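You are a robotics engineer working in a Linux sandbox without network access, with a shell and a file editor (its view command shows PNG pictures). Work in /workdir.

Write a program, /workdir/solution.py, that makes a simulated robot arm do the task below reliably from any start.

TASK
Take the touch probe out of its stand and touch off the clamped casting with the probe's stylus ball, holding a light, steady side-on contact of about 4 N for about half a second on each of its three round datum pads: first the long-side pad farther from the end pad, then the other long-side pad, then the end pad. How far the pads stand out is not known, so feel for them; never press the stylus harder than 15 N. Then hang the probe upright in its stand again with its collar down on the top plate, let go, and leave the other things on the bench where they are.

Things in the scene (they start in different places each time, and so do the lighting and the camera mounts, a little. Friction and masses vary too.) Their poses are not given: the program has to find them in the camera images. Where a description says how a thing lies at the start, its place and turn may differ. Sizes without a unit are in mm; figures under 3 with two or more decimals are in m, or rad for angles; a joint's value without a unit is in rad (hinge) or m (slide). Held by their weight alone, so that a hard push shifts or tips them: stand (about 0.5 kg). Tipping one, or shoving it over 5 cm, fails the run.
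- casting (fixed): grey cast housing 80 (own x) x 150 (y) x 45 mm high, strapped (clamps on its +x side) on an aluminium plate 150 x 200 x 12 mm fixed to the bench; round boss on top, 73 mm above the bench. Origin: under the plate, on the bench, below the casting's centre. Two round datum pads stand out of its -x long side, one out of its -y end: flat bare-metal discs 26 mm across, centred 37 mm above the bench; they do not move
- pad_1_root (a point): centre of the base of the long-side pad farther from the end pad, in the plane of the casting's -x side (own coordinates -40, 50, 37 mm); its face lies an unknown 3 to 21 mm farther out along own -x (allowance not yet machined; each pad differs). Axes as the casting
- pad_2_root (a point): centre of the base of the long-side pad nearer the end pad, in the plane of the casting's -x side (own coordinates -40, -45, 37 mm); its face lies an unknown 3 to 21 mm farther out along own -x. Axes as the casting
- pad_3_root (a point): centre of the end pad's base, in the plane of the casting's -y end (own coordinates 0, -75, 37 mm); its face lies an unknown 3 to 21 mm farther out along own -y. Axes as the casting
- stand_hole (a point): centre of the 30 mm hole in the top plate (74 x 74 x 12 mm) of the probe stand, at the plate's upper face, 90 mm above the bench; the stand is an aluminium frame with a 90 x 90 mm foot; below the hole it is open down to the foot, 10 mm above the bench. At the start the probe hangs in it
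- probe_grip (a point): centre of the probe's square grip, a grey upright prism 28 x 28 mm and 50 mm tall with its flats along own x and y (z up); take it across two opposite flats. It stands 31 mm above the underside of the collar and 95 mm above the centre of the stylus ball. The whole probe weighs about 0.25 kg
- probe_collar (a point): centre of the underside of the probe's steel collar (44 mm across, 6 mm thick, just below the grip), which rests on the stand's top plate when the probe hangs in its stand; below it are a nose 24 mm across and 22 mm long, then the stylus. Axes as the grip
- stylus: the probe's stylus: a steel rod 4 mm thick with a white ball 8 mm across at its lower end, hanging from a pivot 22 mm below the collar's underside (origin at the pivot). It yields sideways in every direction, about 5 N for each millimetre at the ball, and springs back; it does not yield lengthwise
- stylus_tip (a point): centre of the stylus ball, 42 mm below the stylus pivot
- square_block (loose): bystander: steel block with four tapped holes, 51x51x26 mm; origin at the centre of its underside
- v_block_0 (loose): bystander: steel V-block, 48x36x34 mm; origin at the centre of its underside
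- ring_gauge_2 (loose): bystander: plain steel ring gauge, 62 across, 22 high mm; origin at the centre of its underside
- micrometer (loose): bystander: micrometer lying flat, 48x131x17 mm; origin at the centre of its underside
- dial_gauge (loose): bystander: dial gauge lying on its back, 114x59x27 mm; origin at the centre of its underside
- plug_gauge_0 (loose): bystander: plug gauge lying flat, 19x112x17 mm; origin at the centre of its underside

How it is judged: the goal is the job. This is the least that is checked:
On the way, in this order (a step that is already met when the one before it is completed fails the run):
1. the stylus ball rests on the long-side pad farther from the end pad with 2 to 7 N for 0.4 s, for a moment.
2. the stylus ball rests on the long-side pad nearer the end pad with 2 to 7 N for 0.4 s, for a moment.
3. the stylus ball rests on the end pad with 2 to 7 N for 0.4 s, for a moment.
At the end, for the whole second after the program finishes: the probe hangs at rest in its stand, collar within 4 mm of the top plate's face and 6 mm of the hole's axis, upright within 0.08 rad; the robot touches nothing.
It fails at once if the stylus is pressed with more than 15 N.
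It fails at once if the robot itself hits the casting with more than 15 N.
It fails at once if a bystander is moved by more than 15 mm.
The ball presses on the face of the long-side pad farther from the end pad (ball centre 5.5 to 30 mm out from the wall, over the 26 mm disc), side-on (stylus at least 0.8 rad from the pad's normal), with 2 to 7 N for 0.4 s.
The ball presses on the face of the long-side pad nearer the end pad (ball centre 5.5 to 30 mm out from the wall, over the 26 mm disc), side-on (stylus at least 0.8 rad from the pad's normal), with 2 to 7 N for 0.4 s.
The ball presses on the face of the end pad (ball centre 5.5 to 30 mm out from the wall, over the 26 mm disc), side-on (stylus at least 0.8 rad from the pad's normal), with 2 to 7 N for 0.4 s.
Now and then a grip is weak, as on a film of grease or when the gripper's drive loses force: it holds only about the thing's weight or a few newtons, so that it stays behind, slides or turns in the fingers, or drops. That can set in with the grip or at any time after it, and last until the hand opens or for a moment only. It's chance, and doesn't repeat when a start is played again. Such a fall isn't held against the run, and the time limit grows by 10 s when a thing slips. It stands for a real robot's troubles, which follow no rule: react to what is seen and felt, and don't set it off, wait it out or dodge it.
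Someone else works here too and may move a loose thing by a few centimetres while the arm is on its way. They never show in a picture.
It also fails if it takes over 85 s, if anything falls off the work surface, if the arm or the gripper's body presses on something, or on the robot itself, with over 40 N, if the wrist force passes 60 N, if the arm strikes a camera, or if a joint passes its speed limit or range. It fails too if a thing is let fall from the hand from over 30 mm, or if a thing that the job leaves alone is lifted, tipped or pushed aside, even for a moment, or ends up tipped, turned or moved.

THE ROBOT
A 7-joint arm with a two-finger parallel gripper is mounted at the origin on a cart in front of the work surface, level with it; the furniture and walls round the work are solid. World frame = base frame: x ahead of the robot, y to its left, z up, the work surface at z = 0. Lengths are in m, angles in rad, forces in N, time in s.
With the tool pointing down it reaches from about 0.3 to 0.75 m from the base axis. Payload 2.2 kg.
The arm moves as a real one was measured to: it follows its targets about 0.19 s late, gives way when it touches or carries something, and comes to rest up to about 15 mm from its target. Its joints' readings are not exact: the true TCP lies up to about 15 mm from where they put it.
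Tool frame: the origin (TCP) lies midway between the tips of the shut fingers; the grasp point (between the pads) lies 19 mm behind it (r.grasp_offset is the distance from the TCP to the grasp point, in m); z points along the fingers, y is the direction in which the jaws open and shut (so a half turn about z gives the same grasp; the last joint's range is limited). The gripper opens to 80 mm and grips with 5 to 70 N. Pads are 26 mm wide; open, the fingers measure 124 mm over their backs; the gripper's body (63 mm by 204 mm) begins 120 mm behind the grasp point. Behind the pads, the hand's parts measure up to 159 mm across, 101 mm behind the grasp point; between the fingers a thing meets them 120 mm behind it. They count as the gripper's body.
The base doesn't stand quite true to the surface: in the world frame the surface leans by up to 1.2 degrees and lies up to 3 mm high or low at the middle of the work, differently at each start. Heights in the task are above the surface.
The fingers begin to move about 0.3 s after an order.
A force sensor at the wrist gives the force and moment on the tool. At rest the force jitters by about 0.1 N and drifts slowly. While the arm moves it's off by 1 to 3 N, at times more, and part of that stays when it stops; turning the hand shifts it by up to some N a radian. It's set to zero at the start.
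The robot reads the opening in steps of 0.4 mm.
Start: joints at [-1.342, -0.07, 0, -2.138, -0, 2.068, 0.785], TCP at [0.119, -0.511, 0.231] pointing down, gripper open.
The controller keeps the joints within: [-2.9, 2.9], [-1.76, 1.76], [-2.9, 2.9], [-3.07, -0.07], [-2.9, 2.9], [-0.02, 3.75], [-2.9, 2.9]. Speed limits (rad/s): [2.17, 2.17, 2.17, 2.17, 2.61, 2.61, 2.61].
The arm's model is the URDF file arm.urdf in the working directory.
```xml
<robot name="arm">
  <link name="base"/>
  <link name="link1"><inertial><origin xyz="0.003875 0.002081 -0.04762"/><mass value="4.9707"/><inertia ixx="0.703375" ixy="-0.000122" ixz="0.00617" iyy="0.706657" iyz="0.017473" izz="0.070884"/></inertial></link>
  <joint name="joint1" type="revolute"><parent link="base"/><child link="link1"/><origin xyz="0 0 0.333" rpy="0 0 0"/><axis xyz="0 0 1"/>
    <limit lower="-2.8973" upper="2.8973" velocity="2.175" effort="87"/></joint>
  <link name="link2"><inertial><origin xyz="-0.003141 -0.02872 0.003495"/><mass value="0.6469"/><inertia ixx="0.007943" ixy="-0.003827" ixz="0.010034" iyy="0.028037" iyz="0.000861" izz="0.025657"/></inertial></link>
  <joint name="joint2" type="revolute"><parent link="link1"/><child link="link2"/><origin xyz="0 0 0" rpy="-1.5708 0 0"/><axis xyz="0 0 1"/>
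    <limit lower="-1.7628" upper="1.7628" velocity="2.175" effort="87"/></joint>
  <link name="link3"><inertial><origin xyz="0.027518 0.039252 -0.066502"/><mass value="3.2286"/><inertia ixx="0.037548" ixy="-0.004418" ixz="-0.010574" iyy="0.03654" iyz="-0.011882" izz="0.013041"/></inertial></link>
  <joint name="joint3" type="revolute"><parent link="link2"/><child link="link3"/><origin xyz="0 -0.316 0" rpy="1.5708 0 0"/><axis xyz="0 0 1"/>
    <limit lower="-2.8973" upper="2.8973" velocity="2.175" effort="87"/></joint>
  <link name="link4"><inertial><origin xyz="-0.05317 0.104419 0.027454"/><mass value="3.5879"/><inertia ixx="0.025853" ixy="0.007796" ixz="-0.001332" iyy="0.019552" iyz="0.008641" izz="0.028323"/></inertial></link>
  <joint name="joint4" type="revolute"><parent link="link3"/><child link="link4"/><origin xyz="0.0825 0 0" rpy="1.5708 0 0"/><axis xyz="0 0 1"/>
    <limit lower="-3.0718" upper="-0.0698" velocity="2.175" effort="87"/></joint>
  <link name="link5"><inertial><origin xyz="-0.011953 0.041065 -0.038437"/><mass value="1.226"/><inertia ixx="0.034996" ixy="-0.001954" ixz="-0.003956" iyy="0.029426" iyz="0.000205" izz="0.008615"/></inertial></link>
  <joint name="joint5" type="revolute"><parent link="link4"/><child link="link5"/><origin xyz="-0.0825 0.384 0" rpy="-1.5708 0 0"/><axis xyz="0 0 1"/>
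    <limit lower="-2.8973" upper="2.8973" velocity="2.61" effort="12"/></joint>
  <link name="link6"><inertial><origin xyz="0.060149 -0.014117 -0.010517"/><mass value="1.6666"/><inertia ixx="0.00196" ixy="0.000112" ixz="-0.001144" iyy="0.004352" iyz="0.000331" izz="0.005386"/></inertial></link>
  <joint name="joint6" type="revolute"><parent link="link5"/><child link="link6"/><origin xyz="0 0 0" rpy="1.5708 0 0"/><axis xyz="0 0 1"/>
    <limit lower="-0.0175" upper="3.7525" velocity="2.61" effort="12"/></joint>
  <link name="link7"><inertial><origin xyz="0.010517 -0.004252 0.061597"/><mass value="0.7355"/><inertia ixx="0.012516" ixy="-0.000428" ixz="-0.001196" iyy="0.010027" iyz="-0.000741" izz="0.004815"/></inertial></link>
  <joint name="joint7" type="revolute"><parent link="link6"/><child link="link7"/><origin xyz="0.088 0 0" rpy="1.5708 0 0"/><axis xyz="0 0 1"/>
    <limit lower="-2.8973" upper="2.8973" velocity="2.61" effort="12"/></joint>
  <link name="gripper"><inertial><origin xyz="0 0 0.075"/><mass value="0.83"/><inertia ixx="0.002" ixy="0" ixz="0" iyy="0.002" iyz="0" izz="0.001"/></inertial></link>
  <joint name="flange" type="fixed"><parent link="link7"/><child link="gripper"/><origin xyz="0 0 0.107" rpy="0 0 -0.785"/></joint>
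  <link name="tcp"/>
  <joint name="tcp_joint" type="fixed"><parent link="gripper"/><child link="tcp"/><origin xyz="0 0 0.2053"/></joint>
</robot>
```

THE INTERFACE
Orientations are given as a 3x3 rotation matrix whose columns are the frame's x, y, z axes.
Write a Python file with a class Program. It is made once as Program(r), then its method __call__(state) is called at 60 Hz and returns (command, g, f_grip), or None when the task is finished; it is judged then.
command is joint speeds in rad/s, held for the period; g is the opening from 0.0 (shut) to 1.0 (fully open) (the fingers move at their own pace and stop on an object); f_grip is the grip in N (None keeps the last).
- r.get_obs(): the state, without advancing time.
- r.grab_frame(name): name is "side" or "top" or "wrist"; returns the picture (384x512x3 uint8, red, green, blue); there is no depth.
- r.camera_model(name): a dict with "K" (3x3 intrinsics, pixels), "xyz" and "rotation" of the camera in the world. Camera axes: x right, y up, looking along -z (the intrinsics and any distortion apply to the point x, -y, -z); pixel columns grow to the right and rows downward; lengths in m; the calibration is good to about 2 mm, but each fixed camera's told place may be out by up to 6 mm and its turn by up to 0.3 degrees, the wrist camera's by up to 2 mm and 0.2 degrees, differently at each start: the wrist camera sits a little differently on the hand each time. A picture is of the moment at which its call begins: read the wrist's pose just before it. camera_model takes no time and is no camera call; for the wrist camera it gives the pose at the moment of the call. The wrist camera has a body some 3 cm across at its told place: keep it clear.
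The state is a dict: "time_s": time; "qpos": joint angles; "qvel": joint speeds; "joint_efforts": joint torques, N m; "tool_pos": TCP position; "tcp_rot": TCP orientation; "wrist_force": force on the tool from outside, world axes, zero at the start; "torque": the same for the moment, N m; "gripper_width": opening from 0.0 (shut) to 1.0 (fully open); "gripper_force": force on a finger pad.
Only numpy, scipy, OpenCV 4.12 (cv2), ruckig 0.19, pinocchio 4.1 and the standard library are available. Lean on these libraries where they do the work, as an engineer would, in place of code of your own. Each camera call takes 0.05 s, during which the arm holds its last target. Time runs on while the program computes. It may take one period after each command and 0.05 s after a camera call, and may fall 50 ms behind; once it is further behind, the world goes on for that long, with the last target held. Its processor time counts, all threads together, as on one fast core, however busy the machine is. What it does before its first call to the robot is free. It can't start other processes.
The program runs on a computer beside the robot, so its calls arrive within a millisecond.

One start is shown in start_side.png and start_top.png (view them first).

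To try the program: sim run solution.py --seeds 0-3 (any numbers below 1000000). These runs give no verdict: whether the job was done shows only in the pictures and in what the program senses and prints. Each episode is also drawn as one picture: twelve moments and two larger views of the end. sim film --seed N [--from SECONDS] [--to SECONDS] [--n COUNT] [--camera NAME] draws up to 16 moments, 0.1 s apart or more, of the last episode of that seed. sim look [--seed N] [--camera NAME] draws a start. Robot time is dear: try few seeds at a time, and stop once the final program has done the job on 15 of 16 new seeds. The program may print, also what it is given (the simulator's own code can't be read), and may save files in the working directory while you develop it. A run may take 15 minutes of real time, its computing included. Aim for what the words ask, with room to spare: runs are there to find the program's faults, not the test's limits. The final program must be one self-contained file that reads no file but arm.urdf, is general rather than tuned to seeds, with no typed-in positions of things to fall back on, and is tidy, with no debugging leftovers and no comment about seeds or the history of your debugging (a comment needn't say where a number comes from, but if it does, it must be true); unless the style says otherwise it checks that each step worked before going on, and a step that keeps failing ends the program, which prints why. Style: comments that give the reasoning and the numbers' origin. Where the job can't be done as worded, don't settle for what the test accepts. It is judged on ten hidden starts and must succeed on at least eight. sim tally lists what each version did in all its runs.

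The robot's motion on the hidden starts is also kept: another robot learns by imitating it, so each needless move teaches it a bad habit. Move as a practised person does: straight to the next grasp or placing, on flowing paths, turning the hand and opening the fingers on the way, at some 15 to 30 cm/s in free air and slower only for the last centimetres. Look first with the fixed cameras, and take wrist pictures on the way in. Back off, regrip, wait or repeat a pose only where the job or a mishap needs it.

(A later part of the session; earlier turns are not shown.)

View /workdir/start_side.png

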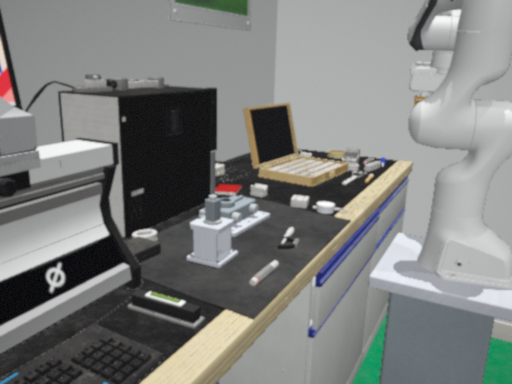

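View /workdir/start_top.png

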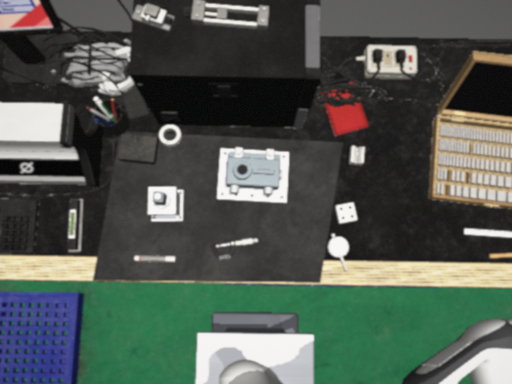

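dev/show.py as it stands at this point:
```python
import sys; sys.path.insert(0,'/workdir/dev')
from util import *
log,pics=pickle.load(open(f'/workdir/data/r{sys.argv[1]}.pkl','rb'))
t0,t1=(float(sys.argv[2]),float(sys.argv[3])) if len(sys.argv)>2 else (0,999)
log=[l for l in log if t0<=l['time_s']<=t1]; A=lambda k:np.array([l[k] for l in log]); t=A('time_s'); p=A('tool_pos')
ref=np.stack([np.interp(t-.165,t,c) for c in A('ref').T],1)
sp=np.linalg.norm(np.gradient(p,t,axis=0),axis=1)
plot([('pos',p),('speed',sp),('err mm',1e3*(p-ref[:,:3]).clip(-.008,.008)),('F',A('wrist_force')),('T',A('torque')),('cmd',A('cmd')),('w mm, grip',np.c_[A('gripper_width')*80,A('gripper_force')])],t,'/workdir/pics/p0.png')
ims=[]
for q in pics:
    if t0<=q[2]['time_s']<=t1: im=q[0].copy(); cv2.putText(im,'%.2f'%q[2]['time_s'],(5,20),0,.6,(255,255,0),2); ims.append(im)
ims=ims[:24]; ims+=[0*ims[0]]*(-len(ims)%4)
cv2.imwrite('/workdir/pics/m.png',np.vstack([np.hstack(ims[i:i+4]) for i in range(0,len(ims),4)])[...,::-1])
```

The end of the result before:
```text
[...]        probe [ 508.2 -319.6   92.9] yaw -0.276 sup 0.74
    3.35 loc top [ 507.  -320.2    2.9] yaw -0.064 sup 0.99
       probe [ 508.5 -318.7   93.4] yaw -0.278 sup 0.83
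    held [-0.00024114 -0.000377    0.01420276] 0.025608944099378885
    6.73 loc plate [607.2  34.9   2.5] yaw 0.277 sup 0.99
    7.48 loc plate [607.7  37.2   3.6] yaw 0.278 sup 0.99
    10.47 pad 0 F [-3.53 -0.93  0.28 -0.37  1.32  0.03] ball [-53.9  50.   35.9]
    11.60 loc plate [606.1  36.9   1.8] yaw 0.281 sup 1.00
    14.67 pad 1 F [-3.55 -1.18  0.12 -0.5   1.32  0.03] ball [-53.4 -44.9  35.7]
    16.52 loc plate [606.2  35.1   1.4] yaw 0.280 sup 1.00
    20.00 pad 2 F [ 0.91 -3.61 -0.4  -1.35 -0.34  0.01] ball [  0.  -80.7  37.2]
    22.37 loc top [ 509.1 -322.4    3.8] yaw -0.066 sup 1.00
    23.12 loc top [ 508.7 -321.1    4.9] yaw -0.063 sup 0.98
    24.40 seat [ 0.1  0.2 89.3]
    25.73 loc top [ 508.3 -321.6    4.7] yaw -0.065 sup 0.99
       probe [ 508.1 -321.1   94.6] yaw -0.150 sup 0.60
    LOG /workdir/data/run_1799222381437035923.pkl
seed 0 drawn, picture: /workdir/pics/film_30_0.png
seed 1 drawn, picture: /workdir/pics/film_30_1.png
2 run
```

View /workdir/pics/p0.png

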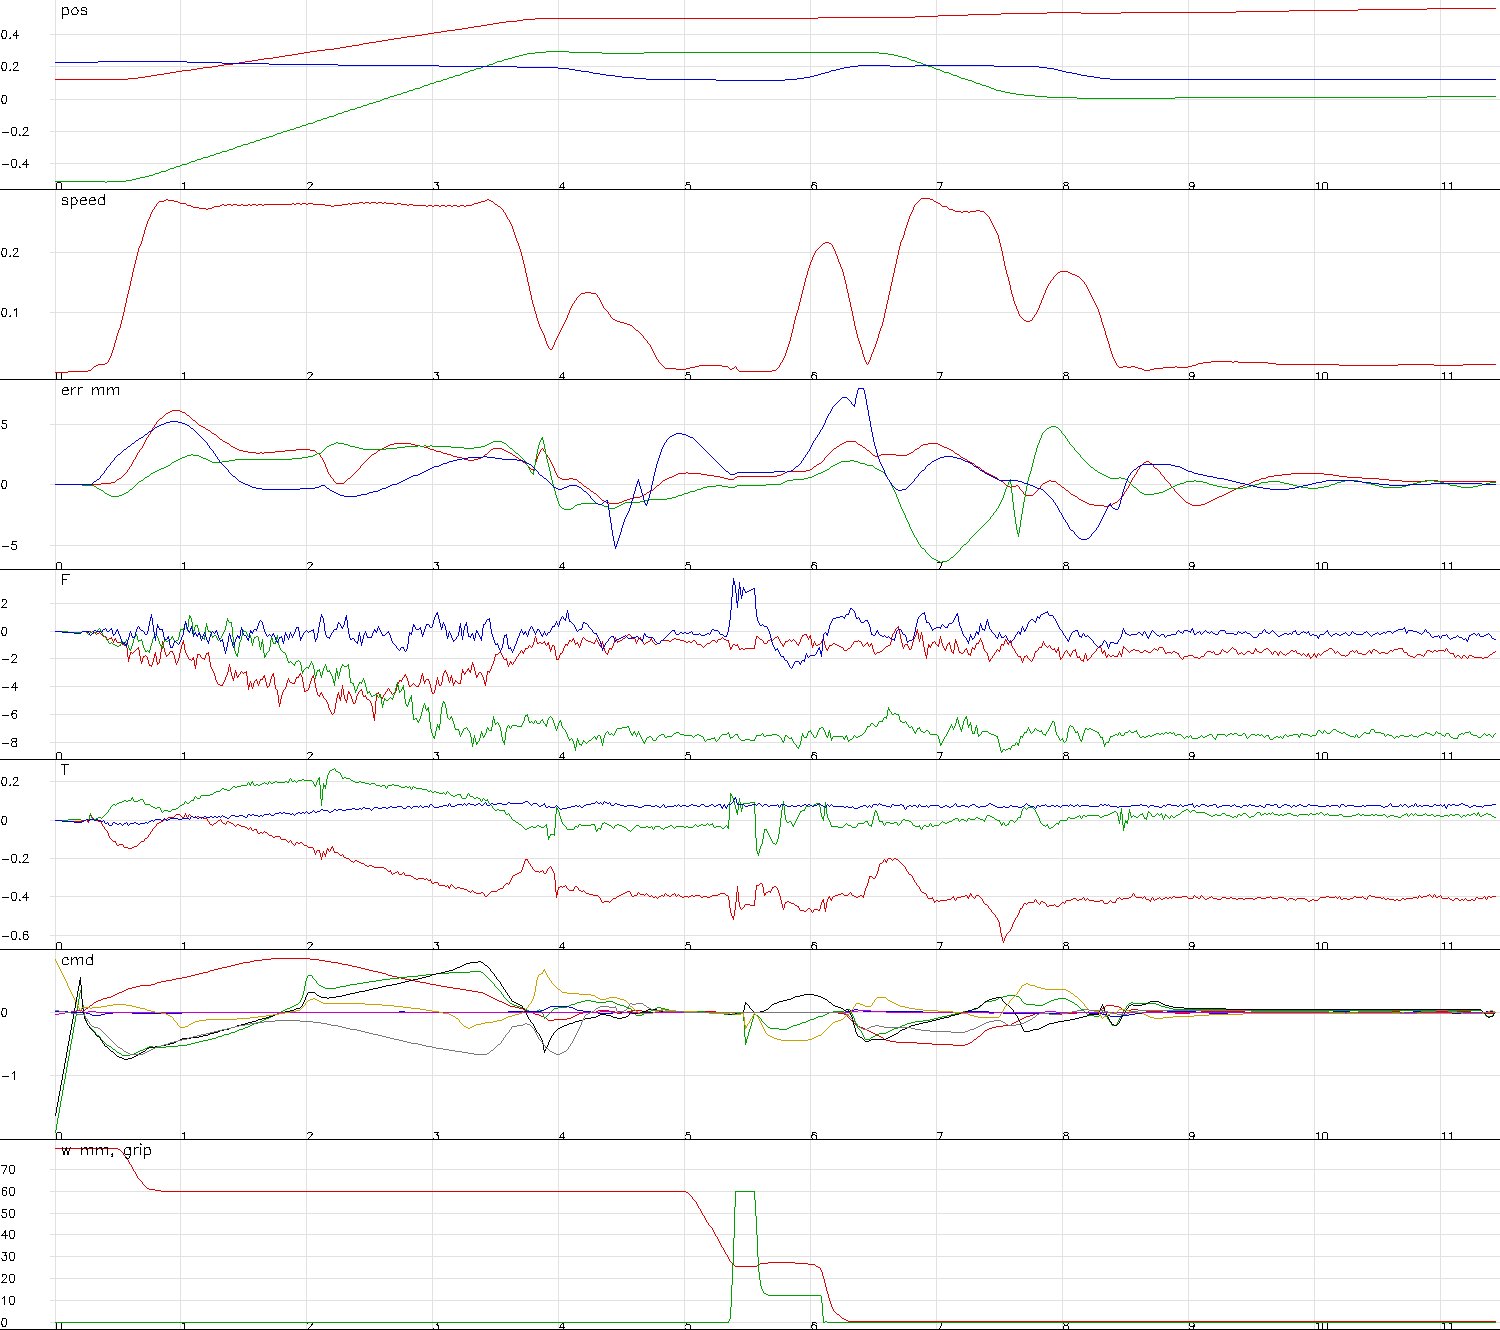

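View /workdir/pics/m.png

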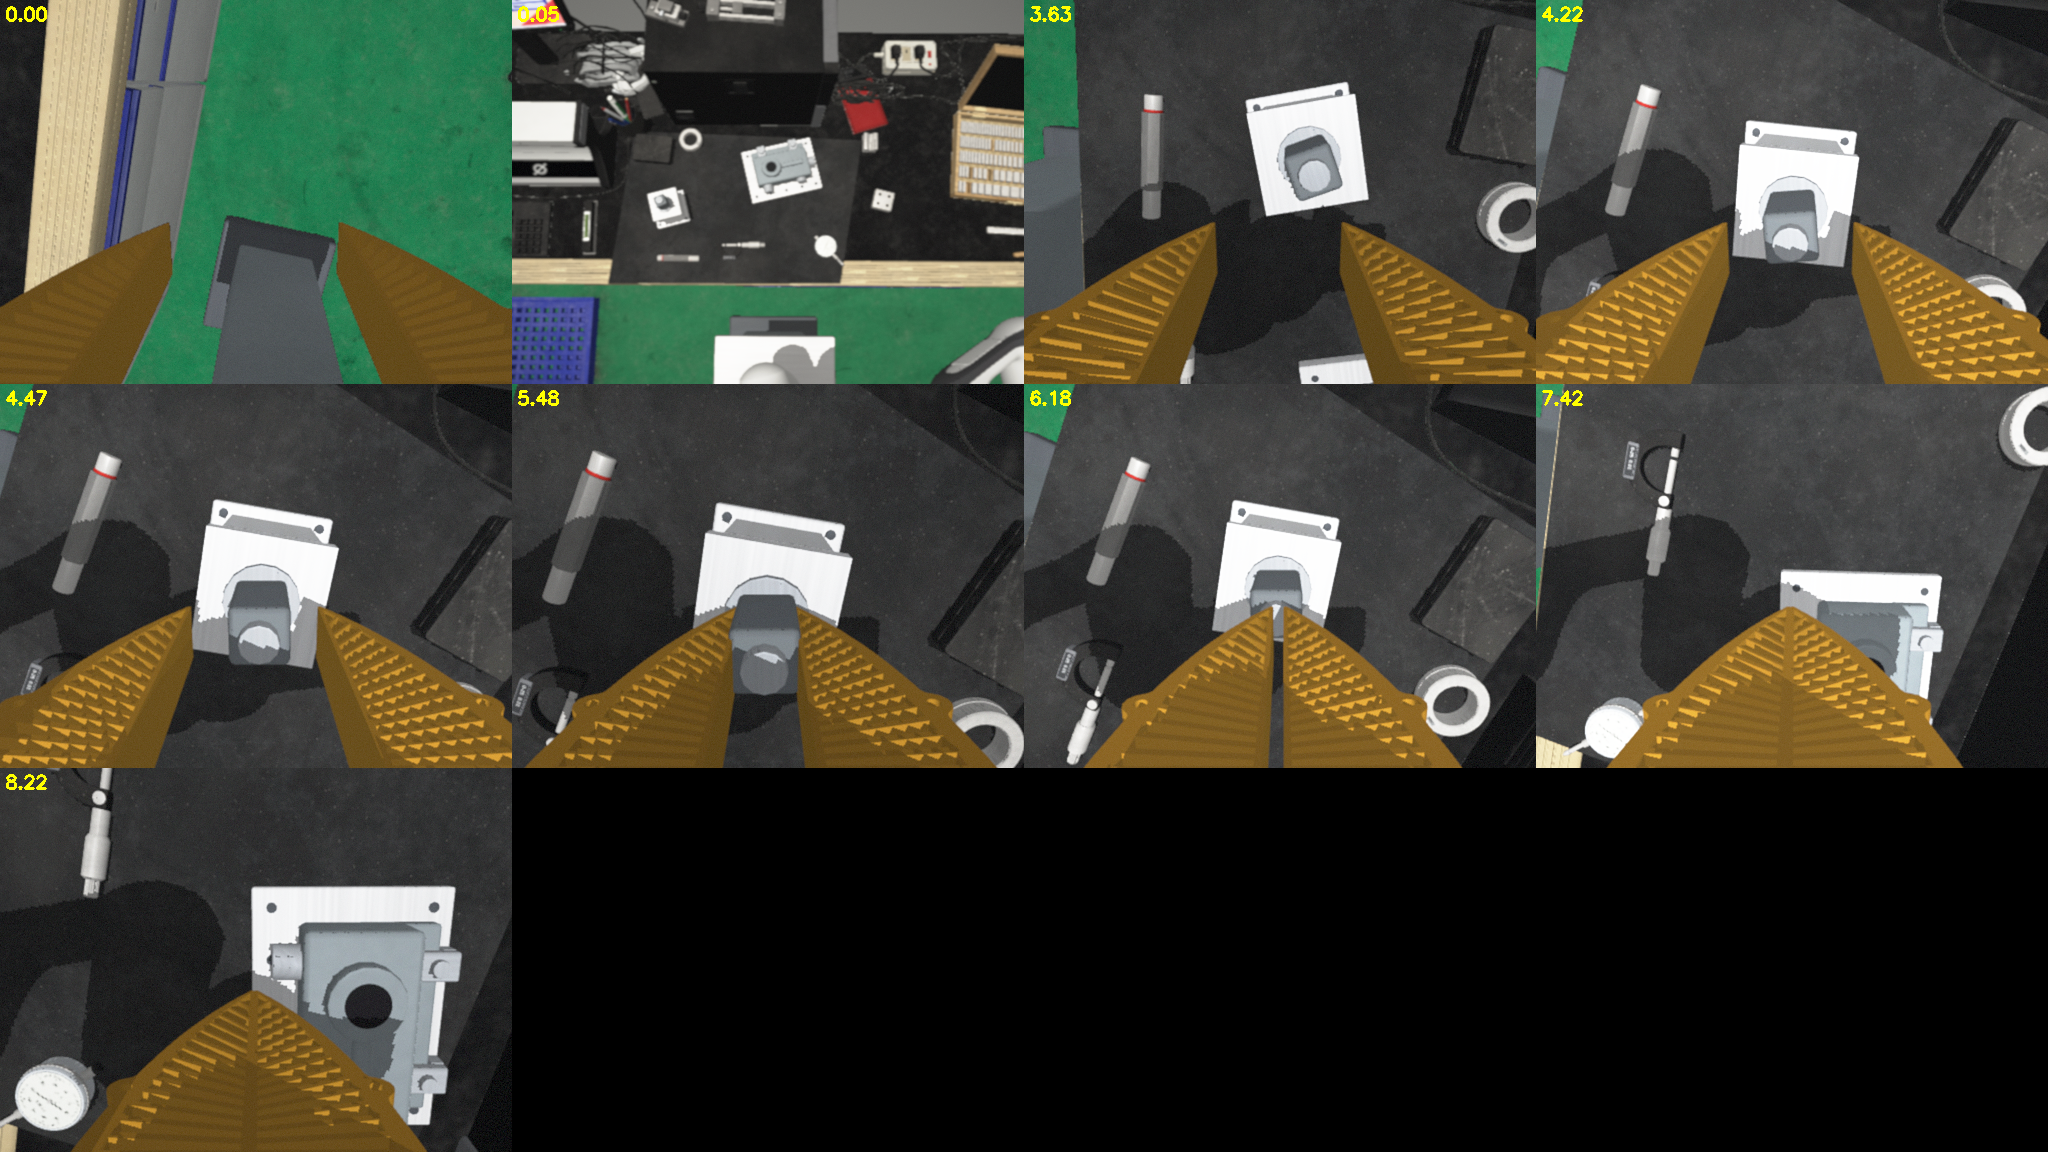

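```bash
cd /workdir; python3 dev/show.py 1
```

View /workdir/pics/p0.png

View /workdir/pics/m.png

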